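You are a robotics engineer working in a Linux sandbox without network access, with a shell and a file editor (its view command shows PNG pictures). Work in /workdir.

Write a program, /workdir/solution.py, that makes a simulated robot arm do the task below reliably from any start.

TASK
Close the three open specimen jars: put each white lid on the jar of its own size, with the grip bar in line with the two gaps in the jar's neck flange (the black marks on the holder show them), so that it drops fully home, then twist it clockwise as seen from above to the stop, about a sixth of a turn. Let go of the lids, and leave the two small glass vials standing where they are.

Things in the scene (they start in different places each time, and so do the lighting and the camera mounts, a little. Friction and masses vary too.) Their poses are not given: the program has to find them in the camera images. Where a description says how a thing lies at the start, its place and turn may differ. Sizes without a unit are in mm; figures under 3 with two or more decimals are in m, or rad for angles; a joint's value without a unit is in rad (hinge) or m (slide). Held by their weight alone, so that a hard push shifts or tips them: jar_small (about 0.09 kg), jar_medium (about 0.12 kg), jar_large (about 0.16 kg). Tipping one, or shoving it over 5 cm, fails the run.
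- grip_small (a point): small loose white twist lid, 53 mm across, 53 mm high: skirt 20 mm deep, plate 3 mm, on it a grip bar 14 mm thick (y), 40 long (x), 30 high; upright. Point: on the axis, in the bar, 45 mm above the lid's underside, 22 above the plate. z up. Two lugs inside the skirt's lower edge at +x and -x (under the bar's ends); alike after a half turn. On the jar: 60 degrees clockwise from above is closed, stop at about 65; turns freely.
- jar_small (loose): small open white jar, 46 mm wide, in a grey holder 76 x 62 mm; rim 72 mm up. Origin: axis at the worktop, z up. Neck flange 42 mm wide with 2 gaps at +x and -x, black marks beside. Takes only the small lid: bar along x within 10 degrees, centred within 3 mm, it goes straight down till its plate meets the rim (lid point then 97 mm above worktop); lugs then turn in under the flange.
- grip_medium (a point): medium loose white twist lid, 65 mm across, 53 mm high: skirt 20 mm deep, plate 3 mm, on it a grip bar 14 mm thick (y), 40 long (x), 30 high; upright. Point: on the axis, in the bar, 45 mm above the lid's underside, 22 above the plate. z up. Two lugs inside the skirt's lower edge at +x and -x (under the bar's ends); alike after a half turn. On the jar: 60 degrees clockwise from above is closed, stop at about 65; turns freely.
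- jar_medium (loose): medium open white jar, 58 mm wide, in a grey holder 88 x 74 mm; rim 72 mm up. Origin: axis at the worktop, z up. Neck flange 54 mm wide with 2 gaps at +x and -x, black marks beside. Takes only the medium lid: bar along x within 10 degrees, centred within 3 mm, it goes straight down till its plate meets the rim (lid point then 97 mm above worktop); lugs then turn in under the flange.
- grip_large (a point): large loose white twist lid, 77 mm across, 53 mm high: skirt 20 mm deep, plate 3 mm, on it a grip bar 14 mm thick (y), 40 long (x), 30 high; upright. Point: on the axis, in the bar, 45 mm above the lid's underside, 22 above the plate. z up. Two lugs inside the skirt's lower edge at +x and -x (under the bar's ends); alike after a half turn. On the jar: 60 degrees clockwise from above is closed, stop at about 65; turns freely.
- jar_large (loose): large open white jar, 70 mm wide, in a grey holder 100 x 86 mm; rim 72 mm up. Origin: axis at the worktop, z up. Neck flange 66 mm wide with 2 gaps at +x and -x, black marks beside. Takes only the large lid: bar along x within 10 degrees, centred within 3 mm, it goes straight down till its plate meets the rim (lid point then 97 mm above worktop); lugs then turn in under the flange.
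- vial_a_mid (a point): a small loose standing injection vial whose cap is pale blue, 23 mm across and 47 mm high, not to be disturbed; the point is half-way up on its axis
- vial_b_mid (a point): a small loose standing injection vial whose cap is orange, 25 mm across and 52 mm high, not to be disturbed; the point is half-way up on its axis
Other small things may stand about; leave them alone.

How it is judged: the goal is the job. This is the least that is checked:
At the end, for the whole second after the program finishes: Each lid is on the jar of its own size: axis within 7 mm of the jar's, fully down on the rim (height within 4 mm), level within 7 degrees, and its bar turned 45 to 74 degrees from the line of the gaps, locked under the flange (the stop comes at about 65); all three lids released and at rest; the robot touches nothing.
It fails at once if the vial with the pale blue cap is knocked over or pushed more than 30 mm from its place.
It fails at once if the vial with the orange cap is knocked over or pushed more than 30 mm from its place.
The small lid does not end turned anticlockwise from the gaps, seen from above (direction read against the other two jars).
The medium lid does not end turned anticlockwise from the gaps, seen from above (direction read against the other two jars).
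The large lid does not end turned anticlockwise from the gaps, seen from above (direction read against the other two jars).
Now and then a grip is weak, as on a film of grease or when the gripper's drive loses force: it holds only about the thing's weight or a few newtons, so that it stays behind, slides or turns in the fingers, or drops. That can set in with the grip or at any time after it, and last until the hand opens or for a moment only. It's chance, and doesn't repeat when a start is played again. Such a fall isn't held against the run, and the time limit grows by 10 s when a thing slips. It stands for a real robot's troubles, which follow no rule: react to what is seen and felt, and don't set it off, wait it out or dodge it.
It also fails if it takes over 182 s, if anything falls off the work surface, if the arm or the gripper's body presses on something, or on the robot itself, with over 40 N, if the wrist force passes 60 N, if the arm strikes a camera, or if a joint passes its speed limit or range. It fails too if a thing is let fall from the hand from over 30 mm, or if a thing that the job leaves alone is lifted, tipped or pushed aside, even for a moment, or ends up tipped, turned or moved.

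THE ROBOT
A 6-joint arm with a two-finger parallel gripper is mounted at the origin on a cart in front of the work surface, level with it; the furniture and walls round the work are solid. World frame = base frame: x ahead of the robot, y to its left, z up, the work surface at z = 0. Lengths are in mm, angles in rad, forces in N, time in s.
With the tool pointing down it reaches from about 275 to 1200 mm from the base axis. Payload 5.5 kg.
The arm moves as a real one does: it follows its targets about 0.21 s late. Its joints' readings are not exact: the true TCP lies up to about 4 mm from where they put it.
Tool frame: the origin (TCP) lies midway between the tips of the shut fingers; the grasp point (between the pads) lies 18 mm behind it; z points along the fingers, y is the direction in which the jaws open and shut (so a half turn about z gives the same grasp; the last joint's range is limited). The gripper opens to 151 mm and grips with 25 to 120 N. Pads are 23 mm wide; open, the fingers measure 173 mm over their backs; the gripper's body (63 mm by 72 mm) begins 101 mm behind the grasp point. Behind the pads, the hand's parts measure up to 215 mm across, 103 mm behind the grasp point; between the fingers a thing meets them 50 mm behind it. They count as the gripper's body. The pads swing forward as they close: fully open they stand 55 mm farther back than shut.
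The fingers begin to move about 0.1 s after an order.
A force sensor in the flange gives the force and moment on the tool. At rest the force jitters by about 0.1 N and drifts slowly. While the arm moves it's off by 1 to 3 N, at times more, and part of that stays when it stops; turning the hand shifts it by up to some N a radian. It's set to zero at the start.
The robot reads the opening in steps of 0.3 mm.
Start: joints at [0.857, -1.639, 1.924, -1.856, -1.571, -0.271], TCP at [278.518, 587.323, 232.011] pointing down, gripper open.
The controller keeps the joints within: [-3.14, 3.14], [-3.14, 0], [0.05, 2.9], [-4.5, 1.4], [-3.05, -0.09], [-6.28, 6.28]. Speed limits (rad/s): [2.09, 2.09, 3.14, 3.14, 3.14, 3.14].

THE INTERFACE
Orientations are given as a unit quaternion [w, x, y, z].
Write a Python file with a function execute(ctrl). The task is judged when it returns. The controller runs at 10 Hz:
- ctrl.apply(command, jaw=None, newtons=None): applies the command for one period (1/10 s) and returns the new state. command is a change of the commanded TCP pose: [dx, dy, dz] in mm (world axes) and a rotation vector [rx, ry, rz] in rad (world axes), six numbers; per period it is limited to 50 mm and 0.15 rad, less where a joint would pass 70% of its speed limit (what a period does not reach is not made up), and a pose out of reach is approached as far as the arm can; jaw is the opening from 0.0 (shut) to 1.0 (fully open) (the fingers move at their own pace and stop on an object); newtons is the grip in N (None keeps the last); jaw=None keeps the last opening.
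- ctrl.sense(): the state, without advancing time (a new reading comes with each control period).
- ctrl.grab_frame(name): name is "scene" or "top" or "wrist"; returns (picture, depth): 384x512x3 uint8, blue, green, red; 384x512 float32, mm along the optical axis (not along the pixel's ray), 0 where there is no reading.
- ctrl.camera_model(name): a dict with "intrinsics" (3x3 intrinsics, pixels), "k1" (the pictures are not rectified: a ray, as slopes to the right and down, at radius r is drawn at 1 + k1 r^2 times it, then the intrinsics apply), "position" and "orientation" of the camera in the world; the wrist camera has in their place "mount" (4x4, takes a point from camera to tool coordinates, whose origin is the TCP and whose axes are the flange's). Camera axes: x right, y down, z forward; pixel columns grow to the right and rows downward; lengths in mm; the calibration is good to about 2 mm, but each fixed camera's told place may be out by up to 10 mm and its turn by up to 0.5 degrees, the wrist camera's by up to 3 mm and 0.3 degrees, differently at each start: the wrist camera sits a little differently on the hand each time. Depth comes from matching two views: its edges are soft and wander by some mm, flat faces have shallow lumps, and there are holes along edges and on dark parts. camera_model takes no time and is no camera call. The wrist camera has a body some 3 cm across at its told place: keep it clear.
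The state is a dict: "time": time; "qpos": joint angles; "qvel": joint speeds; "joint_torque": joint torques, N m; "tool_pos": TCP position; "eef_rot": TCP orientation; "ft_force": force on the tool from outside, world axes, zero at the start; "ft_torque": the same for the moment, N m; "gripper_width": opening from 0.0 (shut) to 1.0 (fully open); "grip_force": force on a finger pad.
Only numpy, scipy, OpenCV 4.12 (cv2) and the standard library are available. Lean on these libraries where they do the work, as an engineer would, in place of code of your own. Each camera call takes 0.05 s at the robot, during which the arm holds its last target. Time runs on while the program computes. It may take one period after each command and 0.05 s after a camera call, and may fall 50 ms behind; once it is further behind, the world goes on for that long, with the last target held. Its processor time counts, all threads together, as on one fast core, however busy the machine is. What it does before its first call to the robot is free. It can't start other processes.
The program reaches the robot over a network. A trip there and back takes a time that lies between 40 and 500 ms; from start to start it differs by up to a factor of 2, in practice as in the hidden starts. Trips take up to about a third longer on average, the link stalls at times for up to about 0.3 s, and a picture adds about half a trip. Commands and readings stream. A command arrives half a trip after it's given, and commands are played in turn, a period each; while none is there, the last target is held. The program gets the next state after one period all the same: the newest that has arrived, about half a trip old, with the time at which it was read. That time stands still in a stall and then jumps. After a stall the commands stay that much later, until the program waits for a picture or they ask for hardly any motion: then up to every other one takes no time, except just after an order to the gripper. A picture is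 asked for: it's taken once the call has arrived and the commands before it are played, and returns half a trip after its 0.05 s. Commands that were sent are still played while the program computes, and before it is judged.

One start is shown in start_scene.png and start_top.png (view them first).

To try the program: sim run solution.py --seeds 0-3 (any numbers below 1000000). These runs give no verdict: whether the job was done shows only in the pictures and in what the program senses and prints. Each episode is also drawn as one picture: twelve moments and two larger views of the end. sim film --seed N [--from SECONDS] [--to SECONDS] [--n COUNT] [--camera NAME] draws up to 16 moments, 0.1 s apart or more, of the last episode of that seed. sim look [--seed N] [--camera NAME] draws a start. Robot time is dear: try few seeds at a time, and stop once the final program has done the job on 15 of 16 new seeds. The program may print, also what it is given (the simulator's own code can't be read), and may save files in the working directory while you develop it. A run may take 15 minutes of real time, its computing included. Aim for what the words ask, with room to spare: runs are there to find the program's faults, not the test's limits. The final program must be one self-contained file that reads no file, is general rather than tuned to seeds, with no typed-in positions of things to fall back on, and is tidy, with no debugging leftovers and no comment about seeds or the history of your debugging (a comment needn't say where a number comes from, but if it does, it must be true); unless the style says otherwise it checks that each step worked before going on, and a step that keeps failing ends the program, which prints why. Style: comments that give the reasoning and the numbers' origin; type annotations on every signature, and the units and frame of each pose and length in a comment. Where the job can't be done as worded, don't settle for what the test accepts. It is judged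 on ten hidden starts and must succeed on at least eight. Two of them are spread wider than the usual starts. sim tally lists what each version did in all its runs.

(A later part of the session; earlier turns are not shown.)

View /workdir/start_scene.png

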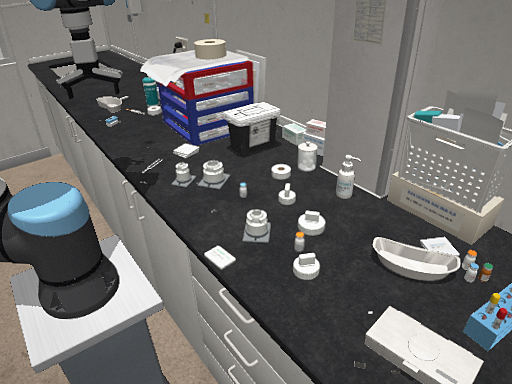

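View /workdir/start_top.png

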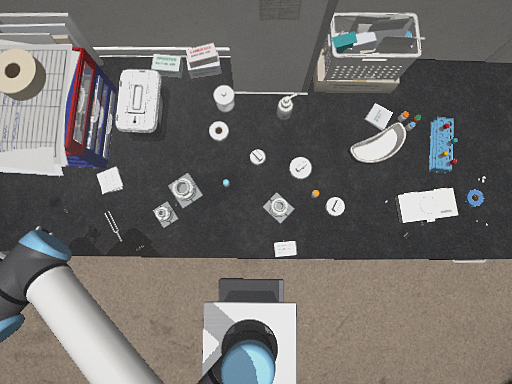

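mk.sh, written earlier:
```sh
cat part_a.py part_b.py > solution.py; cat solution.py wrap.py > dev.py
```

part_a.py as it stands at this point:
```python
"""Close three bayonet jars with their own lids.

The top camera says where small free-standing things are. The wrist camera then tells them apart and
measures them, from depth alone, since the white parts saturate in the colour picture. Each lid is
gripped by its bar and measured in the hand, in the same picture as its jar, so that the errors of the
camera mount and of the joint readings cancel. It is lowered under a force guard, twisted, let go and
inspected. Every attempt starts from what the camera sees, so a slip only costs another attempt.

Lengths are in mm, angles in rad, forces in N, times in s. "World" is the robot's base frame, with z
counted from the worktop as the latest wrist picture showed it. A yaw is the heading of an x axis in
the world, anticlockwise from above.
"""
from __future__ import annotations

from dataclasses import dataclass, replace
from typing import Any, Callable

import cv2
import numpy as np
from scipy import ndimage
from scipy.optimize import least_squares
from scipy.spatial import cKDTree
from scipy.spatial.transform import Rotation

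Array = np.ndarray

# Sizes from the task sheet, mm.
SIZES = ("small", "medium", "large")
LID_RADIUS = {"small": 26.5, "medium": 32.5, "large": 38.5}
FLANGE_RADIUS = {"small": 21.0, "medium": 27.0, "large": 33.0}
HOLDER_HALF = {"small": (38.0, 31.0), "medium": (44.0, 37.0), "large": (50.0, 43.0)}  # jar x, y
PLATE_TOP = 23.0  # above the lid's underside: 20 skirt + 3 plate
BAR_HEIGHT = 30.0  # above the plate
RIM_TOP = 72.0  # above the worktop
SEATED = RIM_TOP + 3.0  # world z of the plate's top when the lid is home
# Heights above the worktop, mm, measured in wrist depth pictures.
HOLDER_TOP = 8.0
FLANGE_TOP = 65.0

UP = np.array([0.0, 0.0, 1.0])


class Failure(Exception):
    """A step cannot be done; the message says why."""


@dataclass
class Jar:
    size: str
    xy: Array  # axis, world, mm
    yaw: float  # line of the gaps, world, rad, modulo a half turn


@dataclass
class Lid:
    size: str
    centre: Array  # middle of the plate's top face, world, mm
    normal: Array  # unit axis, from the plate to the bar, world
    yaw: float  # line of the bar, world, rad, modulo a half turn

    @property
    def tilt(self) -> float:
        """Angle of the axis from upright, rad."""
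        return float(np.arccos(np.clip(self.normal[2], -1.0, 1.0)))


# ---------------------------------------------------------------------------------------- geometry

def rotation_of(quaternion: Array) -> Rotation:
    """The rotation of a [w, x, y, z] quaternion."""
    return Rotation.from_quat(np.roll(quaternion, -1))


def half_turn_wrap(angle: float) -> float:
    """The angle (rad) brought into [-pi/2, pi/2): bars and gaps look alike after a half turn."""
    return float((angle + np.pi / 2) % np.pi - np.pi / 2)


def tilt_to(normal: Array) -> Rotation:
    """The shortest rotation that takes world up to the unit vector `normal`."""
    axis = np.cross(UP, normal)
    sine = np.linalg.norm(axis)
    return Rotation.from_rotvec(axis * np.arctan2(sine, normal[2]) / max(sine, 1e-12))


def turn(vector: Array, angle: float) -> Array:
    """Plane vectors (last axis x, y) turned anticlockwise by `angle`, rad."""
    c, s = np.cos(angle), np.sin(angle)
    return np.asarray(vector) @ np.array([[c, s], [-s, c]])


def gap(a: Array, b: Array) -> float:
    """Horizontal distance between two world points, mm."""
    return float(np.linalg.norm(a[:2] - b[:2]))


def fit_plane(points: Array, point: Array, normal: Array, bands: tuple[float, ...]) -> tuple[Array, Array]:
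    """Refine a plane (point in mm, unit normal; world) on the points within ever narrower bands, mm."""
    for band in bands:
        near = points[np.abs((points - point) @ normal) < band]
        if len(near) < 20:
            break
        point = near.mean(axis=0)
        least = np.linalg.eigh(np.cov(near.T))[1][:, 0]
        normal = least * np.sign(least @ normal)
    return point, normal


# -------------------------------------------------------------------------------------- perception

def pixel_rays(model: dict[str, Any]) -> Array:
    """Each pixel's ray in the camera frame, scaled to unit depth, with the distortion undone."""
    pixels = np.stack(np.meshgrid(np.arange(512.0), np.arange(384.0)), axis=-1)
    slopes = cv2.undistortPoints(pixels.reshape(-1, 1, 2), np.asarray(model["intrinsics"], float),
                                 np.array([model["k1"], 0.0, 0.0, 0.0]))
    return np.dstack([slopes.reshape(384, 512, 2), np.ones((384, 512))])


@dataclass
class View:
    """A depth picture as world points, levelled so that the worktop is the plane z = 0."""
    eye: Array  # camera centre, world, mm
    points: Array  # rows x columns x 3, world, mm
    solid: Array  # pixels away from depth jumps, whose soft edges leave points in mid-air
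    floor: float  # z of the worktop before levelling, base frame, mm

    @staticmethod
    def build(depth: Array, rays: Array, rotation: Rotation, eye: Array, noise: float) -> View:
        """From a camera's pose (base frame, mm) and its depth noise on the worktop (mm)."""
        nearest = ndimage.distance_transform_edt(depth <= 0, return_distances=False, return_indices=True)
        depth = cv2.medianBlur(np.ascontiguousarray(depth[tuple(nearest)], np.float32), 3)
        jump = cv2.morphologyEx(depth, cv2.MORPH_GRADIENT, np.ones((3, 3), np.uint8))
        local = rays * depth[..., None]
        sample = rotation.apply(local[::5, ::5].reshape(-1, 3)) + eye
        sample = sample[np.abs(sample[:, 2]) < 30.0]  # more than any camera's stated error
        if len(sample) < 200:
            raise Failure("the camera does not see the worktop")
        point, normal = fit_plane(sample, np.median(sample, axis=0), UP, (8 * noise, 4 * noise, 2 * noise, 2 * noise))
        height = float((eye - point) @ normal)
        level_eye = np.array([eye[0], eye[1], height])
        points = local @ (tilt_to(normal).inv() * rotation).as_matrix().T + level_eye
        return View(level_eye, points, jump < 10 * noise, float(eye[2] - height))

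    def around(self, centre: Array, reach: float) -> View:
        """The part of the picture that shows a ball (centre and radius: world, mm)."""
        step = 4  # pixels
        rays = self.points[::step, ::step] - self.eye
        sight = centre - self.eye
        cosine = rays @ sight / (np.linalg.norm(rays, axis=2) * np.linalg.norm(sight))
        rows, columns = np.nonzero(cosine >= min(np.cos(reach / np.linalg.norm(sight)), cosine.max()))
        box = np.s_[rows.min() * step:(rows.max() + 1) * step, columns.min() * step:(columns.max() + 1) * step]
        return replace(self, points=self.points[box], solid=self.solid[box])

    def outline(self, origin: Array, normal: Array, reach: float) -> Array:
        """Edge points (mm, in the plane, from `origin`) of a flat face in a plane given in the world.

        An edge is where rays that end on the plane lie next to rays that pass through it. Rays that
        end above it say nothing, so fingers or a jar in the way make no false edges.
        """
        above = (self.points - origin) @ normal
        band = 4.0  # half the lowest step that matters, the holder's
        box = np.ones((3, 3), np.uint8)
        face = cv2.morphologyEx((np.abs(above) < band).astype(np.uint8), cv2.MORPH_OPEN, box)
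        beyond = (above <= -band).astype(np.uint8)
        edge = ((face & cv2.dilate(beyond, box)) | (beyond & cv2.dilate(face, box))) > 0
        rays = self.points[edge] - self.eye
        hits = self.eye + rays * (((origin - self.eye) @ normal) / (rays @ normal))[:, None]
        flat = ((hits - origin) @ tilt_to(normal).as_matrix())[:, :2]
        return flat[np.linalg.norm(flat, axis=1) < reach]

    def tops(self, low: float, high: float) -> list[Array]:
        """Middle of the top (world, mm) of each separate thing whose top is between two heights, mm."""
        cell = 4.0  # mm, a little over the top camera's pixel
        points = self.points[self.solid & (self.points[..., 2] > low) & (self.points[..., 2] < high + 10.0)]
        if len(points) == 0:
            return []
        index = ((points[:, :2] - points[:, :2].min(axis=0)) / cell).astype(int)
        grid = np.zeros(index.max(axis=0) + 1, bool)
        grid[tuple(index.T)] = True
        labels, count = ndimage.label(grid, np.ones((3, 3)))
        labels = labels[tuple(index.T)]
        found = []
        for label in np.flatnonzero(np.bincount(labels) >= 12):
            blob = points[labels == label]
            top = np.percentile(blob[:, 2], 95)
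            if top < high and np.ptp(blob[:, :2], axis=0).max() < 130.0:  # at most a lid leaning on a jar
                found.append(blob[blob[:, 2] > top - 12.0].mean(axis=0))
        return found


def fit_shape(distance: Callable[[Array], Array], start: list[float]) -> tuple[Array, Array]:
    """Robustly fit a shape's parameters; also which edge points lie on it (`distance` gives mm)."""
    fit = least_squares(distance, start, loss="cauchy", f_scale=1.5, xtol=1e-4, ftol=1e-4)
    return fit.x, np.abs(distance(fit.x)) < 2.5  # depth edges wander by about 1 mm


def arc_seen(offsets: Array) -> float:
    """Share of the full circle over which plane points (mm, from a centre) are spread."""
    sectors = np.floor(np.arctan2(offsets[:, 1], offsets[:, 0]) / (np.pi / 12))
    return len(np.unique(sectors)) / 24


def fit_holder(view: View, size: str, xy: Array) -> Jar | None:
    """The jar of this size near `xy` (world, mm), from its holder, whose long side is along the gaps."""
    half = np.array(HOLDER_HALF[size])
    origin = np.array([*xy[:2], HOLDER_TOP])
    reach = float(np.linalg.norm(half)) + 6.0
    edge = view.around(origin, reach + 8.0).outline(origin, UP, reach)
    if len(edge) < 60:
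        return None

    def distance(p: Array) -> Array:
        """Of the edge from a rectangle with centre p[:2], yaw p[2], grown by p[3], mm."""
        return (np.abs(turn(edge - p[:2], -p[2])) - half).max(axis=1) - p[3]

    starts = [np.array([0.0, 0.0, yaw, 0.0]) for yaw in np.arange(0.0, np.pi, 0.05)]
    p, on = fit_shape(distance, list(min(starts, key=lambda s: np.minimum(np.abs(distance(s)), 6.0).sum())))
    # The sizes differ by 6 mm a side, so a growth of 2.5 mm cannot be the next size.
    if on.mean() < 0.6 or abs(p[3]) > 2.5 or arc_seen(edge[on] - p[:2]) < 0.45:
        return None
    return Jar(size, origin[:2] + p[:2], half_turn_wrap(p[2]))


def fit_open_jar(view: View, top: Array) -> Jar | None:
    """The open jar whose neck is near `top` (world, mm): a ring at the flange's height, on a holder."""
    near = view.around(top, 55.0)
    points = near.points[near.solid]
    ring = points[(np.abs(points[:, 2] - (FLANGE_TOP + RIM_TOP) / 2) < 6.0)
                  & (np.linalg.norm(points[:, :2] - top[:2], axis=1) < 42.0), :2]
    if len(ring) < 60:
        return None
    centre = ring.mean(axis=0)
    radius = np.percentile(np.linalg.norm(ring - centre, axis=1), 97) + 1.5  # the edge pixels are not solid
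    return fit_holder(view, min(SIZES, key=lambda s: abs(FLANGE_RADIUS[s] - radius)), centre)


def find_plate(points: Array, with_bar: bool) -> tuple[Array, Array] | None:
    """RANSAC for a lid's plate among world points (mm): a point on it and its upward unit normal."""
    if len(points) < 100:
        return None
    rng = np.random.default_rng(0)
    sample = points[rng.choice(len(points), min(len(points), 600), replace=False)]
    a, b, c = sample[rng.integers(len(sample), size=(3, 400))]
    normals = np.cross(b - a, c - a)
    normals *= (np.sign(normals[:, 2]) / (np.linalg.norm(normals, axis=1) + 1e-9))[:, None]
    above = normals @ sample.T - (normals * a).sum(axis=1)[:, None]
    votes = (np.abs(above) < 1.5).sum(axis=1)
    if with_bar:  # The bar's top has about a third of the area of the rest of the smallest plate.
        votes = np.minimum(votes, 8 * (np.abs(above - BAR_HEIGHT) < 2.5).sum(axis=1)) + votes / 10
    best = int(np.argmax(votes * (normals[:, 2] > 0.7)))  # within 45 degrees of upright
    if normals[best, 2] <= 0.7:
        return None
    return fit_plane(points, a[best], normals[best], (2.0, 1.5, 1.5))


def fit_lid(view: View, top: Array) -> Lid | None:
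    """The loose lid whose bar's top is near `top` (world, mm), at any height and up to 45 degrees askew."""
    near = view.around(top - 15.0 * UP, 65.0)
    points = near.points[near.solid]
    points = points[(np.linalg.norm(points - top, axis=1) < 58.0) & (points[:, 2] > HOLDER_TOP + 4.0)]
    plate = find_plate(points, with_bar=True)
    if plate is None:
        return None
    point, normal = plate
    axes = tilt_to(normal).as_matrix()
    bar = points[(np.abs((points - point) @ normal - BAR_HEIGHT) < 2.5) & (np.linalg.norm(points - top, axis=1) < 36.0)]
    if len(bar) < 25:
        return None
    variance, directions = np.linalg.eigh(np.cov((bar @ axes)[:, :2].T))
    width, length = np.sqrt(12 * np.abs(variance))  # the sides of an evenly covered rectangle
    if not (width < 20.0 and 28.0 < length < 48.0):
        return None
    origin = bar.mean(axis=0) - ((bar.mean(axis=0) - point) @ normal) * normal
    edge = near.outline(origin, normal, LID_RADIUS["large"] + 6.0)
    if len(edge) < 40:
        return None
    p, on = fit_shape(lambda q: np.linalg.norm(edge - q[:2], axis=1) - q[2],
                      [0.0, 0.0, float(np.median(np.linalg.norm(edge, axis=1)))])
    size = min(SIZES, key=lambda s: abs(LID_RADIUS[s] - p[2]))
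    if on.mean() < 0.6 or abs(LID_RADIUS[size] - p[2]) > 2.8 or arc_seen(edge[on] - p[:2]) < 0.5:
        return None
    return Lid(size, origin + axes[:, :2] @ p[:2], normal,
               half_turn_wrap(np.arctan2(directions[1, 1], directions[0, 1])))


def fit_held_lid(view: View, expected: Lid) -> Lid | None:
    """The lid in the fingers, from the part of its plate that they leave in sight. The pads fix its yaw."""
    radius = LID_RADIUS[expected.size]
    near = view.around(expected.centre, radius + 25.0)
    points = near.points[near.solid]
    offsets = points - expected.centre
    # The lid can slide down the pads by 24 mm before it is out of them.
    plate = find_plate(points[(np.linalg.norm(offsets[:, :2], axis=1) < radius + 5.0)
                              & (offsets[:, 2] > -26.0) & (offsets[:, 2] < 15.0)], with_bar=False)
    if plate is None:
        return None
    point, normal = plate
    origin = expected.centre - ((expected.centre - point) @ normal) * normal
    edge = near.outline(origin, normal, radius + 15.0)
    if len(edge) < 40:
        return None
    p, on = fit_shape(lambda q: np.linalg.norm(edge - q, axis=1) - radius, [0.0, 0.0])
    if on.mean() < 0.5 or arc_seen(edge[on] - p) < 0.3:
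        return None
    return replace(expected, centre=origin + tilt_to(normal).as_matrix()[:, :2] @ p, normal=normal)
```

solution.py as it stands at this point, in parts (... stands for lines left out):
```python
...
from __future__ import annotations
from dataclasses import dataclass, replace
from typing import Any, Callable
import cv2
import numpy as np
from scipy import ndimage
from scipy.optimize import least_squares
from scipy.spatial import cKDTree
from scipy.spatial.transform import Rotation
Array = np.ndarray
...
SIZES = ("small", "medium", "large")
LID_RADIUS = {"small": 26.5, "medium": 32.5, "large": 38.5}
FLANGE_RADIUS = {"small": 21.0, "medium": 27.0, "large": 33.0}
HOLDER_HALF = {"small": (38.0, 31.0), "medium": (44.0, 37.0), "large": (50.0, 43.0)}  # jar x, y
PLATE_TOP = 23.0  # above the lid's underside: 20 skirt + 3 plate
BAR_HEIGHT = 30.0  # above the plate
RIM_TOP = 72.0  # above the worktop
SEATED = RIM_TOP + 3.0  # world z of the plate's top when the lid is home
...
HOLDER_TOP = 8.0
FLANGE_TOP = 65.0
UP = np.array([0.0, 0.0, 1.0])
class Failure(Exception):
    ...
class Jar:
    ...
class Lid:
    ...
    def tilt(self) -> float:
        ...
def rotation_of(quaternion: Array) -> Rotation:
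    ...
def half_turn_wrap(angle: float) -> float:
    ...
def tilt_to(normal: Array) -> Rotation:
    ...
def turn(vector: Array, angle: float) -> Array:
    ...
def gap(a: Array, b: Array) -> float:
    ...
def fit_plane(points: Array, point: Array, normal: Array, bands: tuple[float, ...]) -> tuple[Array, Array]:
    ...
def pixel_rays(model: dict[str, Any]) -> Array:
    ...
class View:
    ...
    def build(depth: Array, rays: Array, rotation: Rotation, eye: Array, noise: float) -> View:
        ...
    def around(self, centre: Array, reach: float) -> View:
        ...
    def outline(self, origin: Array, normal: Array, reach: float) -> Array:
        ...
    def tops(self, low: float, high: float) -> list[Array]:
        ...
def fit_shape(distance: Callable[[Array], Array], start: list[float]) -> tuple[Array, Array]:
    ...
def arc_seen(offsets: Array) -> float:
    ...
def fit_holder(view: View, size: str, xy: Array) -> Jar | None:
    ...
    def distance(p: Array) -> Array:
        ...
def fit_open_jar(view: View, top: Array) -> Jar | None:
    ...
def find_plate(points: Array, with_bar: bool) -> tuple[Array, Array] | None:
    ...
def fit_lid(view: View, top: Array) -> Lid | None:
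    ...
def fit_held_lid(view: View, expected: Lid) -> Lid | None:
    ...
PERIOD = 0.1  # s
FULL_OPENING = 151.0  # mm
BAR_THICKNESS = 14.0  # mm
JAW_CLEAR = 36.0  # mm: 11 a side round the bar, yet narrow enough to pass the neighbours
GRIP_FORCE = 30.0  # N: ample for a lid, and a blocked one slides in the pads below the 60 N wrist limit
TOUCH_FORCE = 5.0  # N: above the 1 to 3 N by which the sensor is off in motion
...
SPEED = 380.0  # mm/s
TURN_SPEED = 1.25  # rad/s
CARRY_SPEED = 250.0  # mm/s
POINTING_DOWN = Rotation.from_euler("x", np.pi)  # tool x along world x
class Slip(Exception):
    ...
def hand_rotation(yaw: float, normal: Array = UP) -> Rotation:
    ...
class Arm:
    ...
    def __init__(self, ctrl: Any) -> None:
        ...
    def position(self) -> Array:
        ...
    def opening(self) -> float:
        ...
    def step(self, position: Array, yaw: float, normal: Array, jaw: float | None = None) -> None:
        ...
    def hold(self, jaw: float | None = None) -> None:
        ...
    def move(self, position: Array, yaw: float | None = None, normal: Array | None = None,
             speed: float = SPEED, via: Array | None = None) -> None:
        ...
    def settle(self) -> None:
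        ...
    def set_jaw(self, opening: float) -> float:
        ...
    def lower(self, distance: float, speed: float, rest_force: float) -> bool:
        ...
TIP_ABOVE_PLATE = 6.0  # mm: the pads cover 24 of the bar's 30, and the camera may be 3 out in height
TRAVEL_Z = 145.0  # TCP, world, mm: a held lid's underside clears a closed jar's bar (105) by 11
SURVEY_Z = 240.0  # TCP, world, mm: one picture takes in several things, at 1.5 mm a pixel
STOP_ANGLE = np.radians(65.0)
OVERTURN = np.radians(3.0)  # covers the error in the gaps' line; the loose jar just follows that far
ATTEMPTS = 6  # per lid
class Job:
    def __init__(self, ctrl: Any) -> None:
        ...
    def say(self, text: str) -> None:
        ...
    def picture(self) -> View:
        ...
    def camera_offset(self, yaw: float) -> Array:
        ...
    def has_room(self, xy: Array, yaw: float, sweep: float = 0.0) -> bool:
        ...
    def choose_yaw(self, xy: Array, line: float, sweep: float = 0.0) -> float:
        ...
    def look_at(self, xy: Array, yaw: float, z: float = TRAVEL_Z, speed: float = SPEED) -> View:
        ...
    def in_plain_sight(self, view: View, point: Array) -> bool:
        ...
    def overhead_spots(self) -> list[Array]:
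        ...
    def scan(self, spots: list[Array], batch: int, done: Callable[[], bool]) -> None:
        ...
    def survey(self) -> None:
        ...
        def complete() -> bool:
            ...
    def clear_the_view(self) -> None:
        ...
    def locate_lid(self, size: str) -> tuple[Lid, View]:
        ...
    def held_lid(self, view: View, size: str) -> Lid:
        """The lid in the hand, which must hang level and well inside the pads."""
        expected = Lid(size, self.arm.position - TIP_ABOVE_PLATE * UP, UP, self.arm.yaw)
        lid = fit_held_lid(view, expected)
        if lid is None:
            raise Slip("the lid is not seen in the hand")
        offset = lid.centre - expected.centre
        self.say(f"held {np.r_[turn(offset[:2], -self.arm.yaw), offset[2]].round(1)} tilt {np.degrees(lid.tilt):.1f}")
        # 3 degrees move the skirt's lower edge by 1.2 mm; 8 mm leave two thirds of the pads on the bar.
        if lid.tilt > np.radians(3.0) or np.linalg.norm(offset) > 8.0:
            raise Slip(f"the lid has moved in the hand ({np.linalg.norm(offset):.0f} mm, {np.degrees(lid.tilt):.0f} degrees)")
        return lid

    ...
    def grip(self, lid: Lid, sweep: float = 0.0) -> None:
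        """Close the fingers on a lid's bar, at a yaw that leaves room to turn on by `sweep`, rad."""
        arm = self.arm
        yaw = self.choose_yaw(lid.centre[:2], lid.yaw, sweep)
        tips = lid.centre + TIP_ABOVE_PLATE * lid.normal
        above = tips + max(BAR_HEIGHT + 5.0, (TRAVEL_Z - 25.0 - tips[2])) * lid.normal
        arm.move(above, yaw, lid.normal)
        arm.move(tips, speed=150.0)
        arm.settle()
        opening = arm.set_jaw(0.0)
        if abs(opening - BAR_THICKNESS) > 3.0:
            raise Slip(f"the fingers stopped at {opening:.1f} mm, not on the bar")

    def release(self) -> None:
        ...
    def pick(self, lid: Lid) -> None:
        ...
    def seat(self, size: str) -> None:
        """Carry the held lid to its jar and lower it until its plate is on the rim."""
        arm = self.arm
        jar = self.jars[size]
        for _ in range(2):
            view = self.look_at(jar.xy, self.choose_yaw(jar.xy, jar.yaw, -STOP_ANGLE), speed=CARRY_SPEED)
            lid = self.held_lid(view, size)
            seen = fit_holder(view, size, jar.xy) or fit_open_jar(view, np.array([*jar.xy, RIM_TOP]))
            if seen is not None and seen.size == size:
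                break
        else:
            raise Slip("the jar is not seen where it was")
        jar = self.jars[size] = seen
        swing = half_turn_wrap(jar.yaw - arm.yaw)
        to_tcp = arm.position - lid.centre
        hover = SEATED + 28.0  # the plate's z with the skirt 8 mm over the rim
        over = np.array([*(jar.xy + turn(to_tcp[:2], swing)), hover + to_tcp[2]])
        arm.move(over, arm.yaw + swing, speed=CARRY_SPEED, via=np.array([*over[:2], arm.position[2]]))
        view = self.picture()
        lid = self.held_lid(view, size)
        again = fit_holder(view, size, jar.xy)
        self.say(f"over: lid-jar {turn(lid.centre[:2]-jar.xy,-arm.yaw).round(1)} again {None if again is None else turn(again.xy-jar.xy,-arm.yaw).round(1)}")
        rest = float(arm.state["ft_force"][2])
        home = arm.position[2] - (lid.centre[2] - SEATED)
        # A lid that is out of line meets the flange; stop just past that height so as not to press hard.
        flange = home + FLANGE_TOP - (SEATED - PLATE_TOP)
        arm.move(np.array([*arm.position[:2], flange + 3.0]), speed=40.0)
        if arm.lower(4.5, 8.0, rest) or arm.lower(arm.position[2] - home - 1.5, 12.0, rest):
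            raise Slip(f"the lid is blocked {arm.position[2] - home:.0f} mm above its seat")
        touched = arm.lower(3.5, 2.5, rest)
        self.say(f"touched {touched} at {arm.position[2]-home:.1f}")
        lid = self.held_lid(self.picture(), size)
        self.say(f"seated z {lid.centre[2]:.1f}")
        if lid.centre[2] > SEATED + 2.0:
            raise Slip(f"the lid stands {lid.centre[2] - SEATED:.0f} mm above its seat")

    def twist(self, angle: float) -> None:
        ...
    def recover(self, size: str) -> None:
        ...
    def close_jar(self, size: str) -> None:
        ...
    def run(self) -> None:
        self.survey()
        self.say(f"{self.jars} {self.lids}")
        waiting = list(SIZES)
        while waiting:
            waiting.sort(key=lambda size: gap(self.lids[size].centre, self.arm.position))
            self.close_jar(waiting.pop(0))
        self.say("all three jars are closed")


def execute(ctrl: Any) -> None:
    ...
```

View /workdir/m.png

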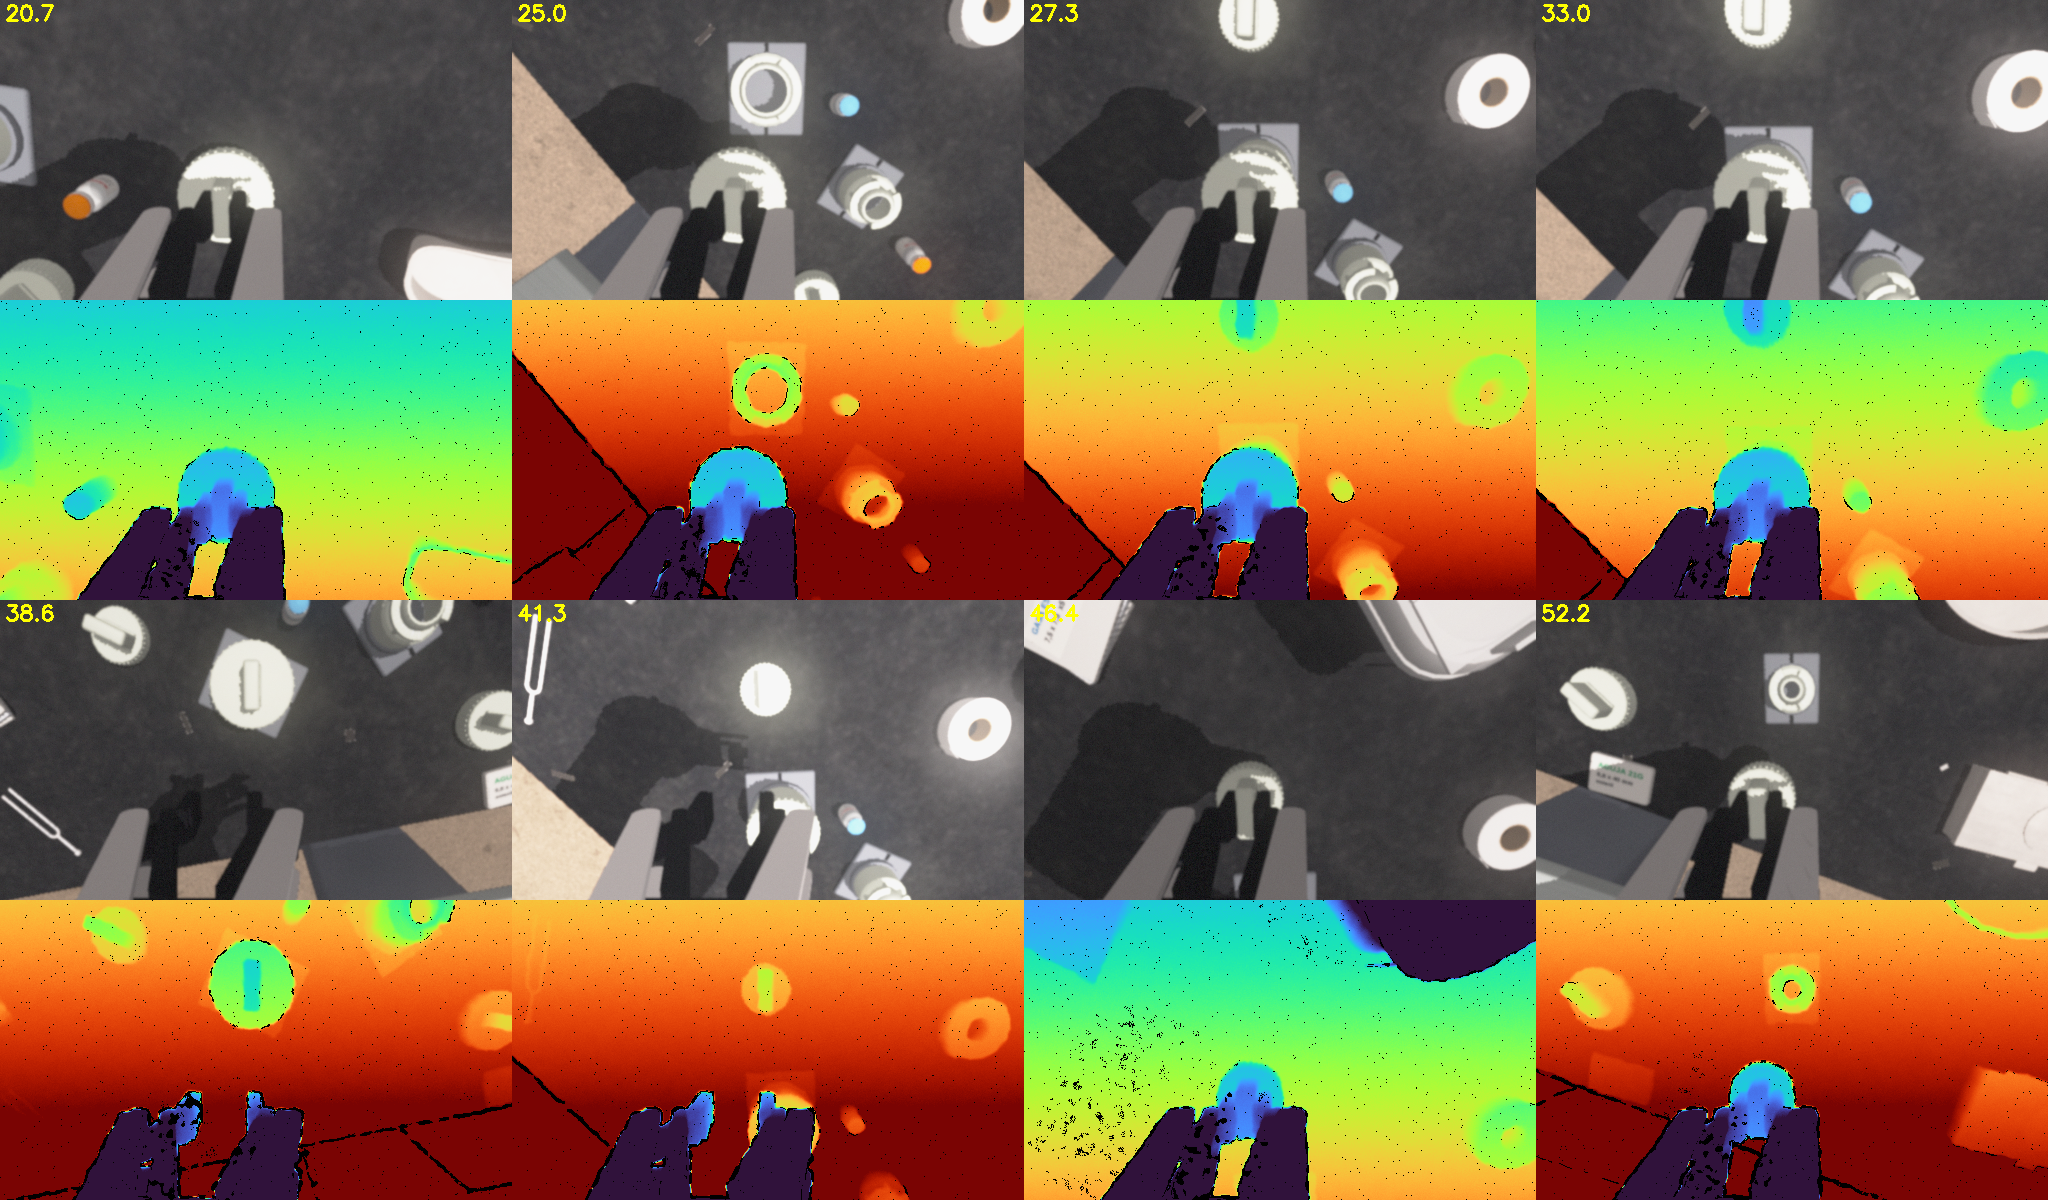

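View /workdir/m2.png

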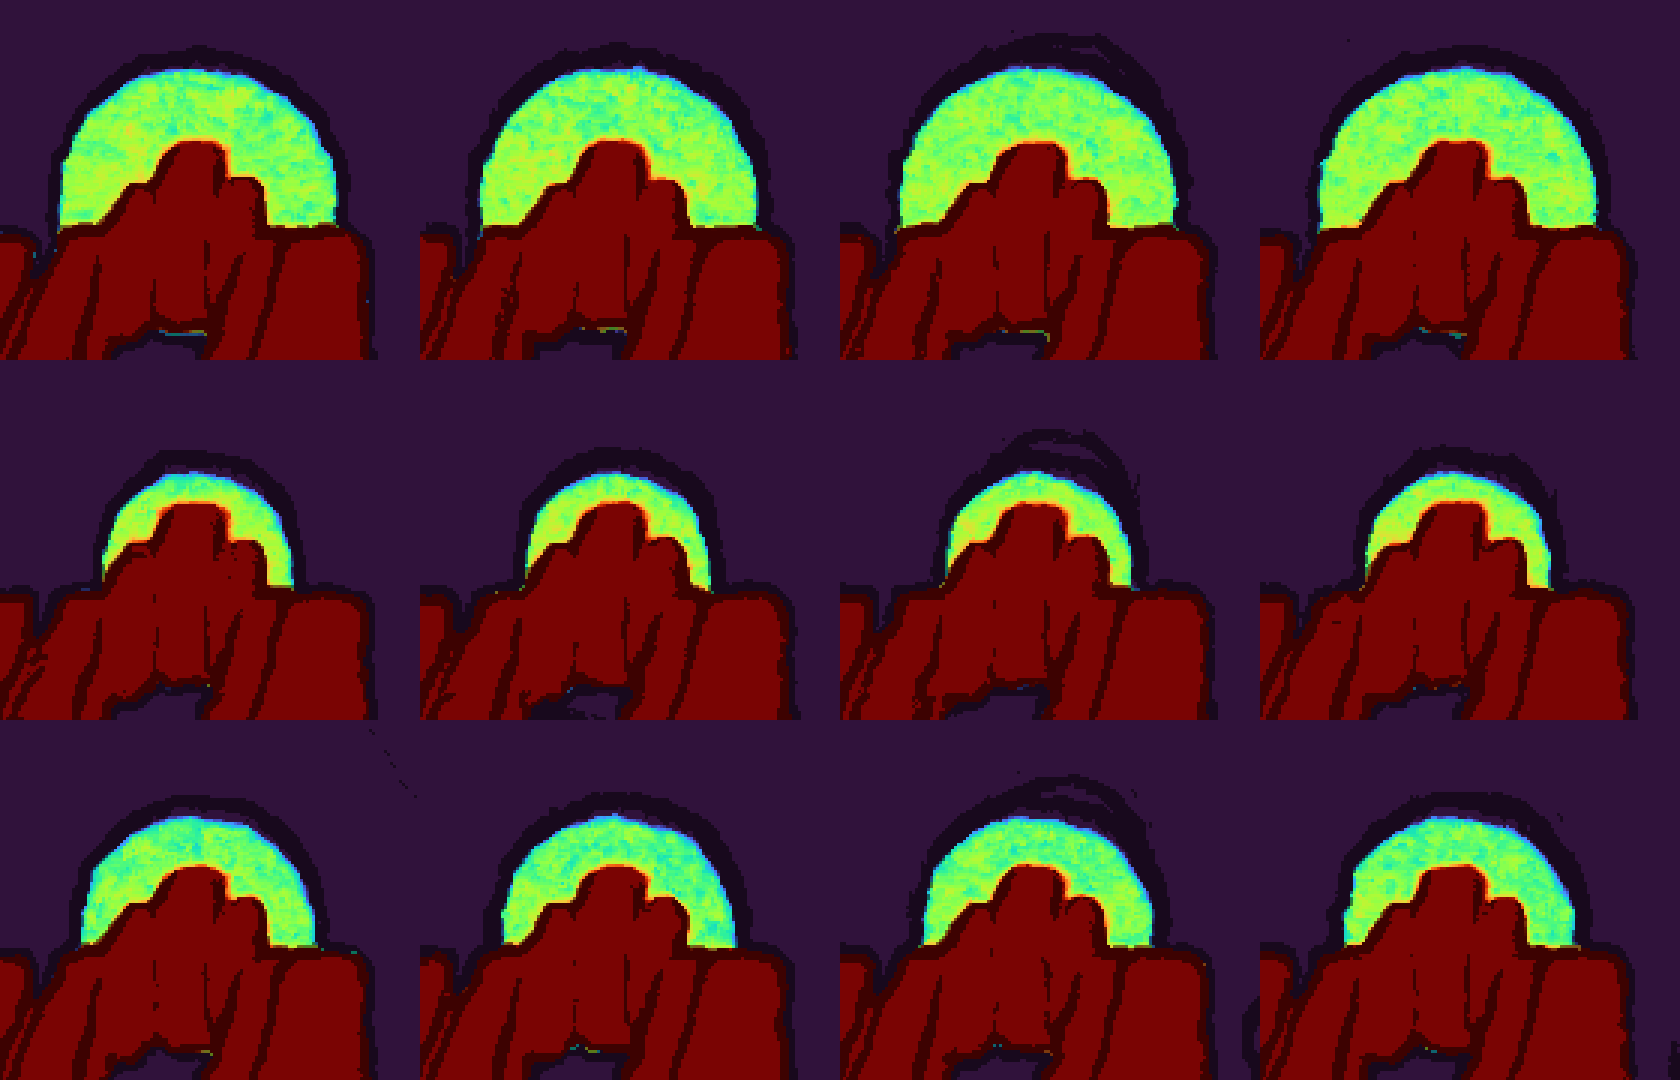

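```bash
cd /workdir; python3 - <<'E'
a=open('part_a.py').read()
a=a.replace("""    point, normal = plate
    origin = expected.centre - ((""","""    point, normal = plate
    # Little of the small plate shows, and its soft borders would tip the plane: refit on its inner pixels.
    face = (np.abs((near.points - point) @ normal) < 2.5).astype(np.uint8)
    inner = near.points[cv2.erode(face, np.ones((5, 5), np.uint8)) > 0]
    point, normal = fit_plane(inner[np.linalg.norm(inner - expected.centre, axis=1) < radius + 15.0], point, normal, (2.5,))
    origin = expected.centre - ((""")
open('part_a.py','w').write(a)
b=open('part_b.py').read()
b=b.replace("""        opening = arm.set_jaw(0.0)
""","""        # The pads swing forward as they close, so snapping them shut would ram the lid into its support.
        for spare in (10.0, 5.0, 2.0, 0.0, -2.0):
            arm.hold(BAR_THICKNESS + spare)
        opening = arm.set_jaw(0.0)
""")
b=b.replace("""        rest = float(arm.state["ft_force"][2])
""","""        if again is not None and gap(again.xy, jar.xy) < 4.0:
            # This picture shows only one end of the holder, but no travel follows it: trust both alike.
            jar.xy = (jar.xy + again.xy) / 2
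        arm.move(arm.position + np.array([*(jar.xy - lid.centre[:2]), 0.0]))
        rest = float(arm.state["ft_force"][2])
""")
b=b.replace("np.radians(3.0) or np","np.radians(4.0) or np").replace("3 degrees move the skirt's lower edge by 1.2 mm","4 degrees move the skirt's lower edge by 1.6 mm")
b=b.replace("""        self.say(f"{self.jars} {self.lids}")
""","""        self.say("surveyed")
""")
open('part_b.py','w').write(b)
E
sh mk.sh; time sim run dev.py --seeds 2-5
```

```text
seed 2: ran (88.1 s, 0.18 s of it while the program computed)
  peaks (forces smoothed over 0.04 s; joint_speed as a share of its limit): {'wrist_N': 17.86, 'joint_speed': 0.45}
  printed:
    [  11.9 s] surveyed
    [  19.3 s] held [-0.  -0.9  0.4] tilt 0.2
    [  23.0 s] held [ 1.6 -0.7 -0.3] tilt 0.7
    [  25.0 s] held [ 1.7 -0.8 -0.1] tilt 0.2
    [  25.0 s] over: lid-jar [ 0.1 -0.1] again [ 0.5 -0.9]
    [  29.8 s] touched True at 1.1
    [  30.1 s] held [ 1.9 -0.5 -0.2] tilt 0.6
    [  30.1 s] seated z 75.9
    [  35.5 s] medium: on its jar, turned 64 degrees, 1.1 mm off centre, +0.5 mm in height [-0.2  1.1]
    [  43.4 s] held [-0.3  1.2  0.2] tilt 0.2
    [  47.6 s] held [ 0.1  0.4 -0.1] tilt 0.3
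    [  49.5 s] held [ 0.1  0.5 -0. ] tilt 0.3
    [  49.5 s] over: lid-jar [0. 0.] again [-0.3 -0.5]
    [  54.1 s] touched True at 1.1
    [  54.5 s] held [ 0.1  0.5 -0. ] tilt 0.2
    [  54.5 s] seated z 75.8
    [  59.8 s] large: on its jar, turned 64 degrees, 0.2 mm off centre, +0.5 mm in height [-0.1  0.2]
    [  67.1 s] held [-0.5  1.1  0.2] tilt 0.9
    [  73.4 s] held [-1.9 -0.4  0.4] tilt 0.6
    [  75.5 s] held [-2.  -0.4  0.5] tilt 0.9
    [  75.5 s] over: lid-jar [-0.1  0. ] again [-0.1 -0.4]
    [  80.3 s] touched True at 1.0
    [  80.8 s] held [-2.2 -0.6  0.4] tilt 1.0
    [  80.8 s] seated z 75.7
    [  86.1 s] small: on its jar, turned 61 degrees, 0.6 mm off centre, +0.4 mm in height [ 0.6 -0.2]
    [  86.1 s] all three jars are closed
    dump 1
seed 3: ran (96.09 s, 0.11 s of it while the program computed)
  peaks (forces smoothed over 0.04 s; joint_speed as a share of its limit): {'wrist_N': 20.79, 'joint_speed': 0.44}
  printed:
    [  12.8 s] surveyed
    [  20.8 s] held [ 0.2 -1.3 -3.4] tilt 0.7
    [  26.2 s] held [ 1.8  0.3 -3.7] tilt 1.1
    [  28.3 s] held [ 1.7  0.5 -3.7] tilt 1.0
    [  28.3 s] over: lid-jar [-0.1  0.2] again [ 0.4 -0.6]
    [  33.2 s] touched True at 0.9
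    [  33.7 s] held [ 1.4  0.7 -3.8] tilt 1.2
    [  33.7 s] seated z 75.7
    [  42.1 s] large: on its jar, turned 65 degrees, 1.3 mm off centre, +0.2 mm in height [ 0.4 -1.2]
    [  50.2 s] held [-0.4 -1.1 -0.3] tilt 0.3
    [  53.8 s] held [-0.1 -1.2 -0.1] tilt 0.1
    [  55.9 s] held [ 0.1 -1.1 -0.1] tilt 0.4
    [  55.9 s] over: lid-jar [0.2 0.1] again [ 0.8 -1.2]
    [  61.8 s] touched False at -2.0
    [  61.9 s] held [-0.4 -1.1  2.2] tilt 0.2
    [  61.9 s] seated z 75.3
    [  67.4 s] medium: on its jar, turned 64 degrees, 2.5 mm off centre, +0.2 mm in height [-0.4 -2.4]
    [  76.7 s] held [ 0.6 -1.3 -0.1] tilt 0.6
    [  80.9 s] held [-0.8 -0.9  0.4] tilt 0.4
    [  83.0 s] held [-0.7 -1.   0.4] tilt 0.2
    [  83.0 s] over: lid-jar [ 0.1 -0.1] again [ 0.2 -1.6]
    [  88.1 s] touched True at 0.7
    [  88.7 s] held [-0.3 -1.2  0.4] tilt 0.6
    [  88.7 s] seated z 75.6
    [  94.1 s] small: on its jar, turned 63 degrees, 2.3 mm off centre, +0.2 mm in height [-0.1  2.3]
    [  94.1 s] all three jars are closed
    dump 4
seed 4: ran (86.84 s, 0.13 s of it while the program computed)
  peaks (forces smoothed over 0.04 s; joint_speed as a share of its limit): {'wrist_N': 16.42, 'joint_speed': 0.49}
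  printed:
    [  10.1 s] surveyed
    [  17.6 s] held [ 0.3 -0.7  0.2] tilt 0.4
    [  21.1 s] held [ 0.2 -0.6  0.2] tilt 0.5
    [  23.1 s] held [-0.3 -0.7  0.3] tilt 0.6
    [  23.1 s] over: lid-jar [-0.5 -0.2] again [ 0.2 -1.2]
    [  28.0 s] touched True at 0.8
    [  28.5 s] held [-0.1 -0.6  0.2] tilt 0.4
    [  28.5 s] seated z 75.6
    [  33.7 s] medium: on its jar, turned 63 degrees, 1.1 mm off centre, +0.2 mm in height [-0.4  1. ]
    [  41.9 s] held [-0.1 -0.5  0.2] tilt 0.8
    [  47.0 s] held [-0.1  0.2  0.3] tilt 1.1
    [  49.1 s] held [-0.5  0.6  0.2] tilt 0.8
    [  49.1 s] over: lid-jar [-0.4  0.5] again [-1.  -0.6]
    [  53.9 s] touched True at 0.7
    [  54.4 s] held [-0.9  0.6  0.3] tilt 0.9
    [  54.4 s] seated z 75.5
    [  59.8 s] small: on its jar, turned 65 degrees, 1.4 mm off centre, +0.2 mm in height [-0.2  1.4]
    [  67.7 s] held [-0.2 -0.5 -0. ] tilt 0.4
    [  72.3 s] held [-2.6 -0.2  0.9] tilt 1.0
    [  74.3 s] held [-2.4 -0.4  0.7] tilt 0.8
    [  74.3 s] over: lid-jar [ 0.2 -0.3] again [ 0.4 -0.8]
    [  79.1 s] touched True at 0.9
    [  79.6 s] held [-2.4 -0.4  0.8] tilt 1.0
    [  79.6 s] seated z 75.9
    [  84.9 s] large: on its jar, turned 66 degrees, 2.7 mm off centre, +0.3 mm in height [-0.2  2.7]
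    [  84.9 s] all three jars are closed
    dump 2
seed 5: ran (94.92 s, 0.24 s of it while the program computed)
  peaks (forces smoothed over 0.04 s; joint_speed as a share of its limit): {'wrist_N': 16.76, 'joint_speed': 0.55}
  printed:
    [  17.6 s] surveyed
    [  25.7 s] held [ 0.7  0.8 -0.4] tilt 0.1
    [  29.6 s] held [-0.4 -0.1 -0.3] tilt 0.2
    [  31.5 s] held [-0.3 -0.2 -0.1] tilt 0.7
    [  31.5 s] over: lid-jar [ 0.1 -0.1] again [ 0.6 -1. ]
    [  37.0 s] touched False at -2.0
    [  37.1 s] held [-0.3 -0.4  1.6] tilt 0.3
    [  37.1 s] seated z 74.7
    [  42.3 s] medium: on its jar, turned 63 degrees, 1.9 mm off centre, -0.2 mm in height [-0.3  1.9]
    [  49.9 s] held [ 0.3  0.  -0.5] tilt 0.1
    [  53.5 s] held [ 0.9 -1.6 -0.9] tilt 0.4
    [  55.5 s] held [ 0.8 -1.4 -0.9] tilt 0.3
    [  55.5 s] over: lid-jar [-0.1  0.3] again [ 0.8 -1.7]
    [  60.4 s] touched True at 0.1
    [  60.8 s] held [ 0.8 -1.3 -1. ] tilt 0.5
    [  60.8 s] seated z 75.0
    [  66.0 s] large: on its jar, turned 65 degrees, 1.6 mm off centre, -0.2 mm in height [-0.3  1.5]
    [  74.5 s] held [ 0.4 -1.7 -0.7] tilt 1.0
    [  80.4 s] held [-0.  -1.4  0. ] tilt 1.6
    [  82.3 s] held [-0.1 -1.4 -0.5] tilt 0.5
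    [  82.3 s] over: lid-jar [-0.1 -0. ] again [ 0.6 -1.2]
    [  87.4 s] touched True at -0.0
    [  87.9 s] held [-0.3 -1.5 -0.3] tilt 0.6
    [  87.9 s] seated z 75.2
    [  93.1 s] small: on its jar, turned 64 degrees, 2.8 mm off centre, -0.2 mm in height [-0.7  2.7]
    [  93.1 s] all three jars are closed
    dump 3
seed 2 drawn, picture: /workdir/pics/film_7_2.png
seed 3 drawn, picture: /workdir/pics/film_7_3.png
seed 4 drawn, picture: /workdir/pics/film_7_4.png
seed 5 drawn, picture: /workdir/pics/film_7_5.png
4 run

real	1m34.115s
user	0m0.032s
sys	0m0.005s
```

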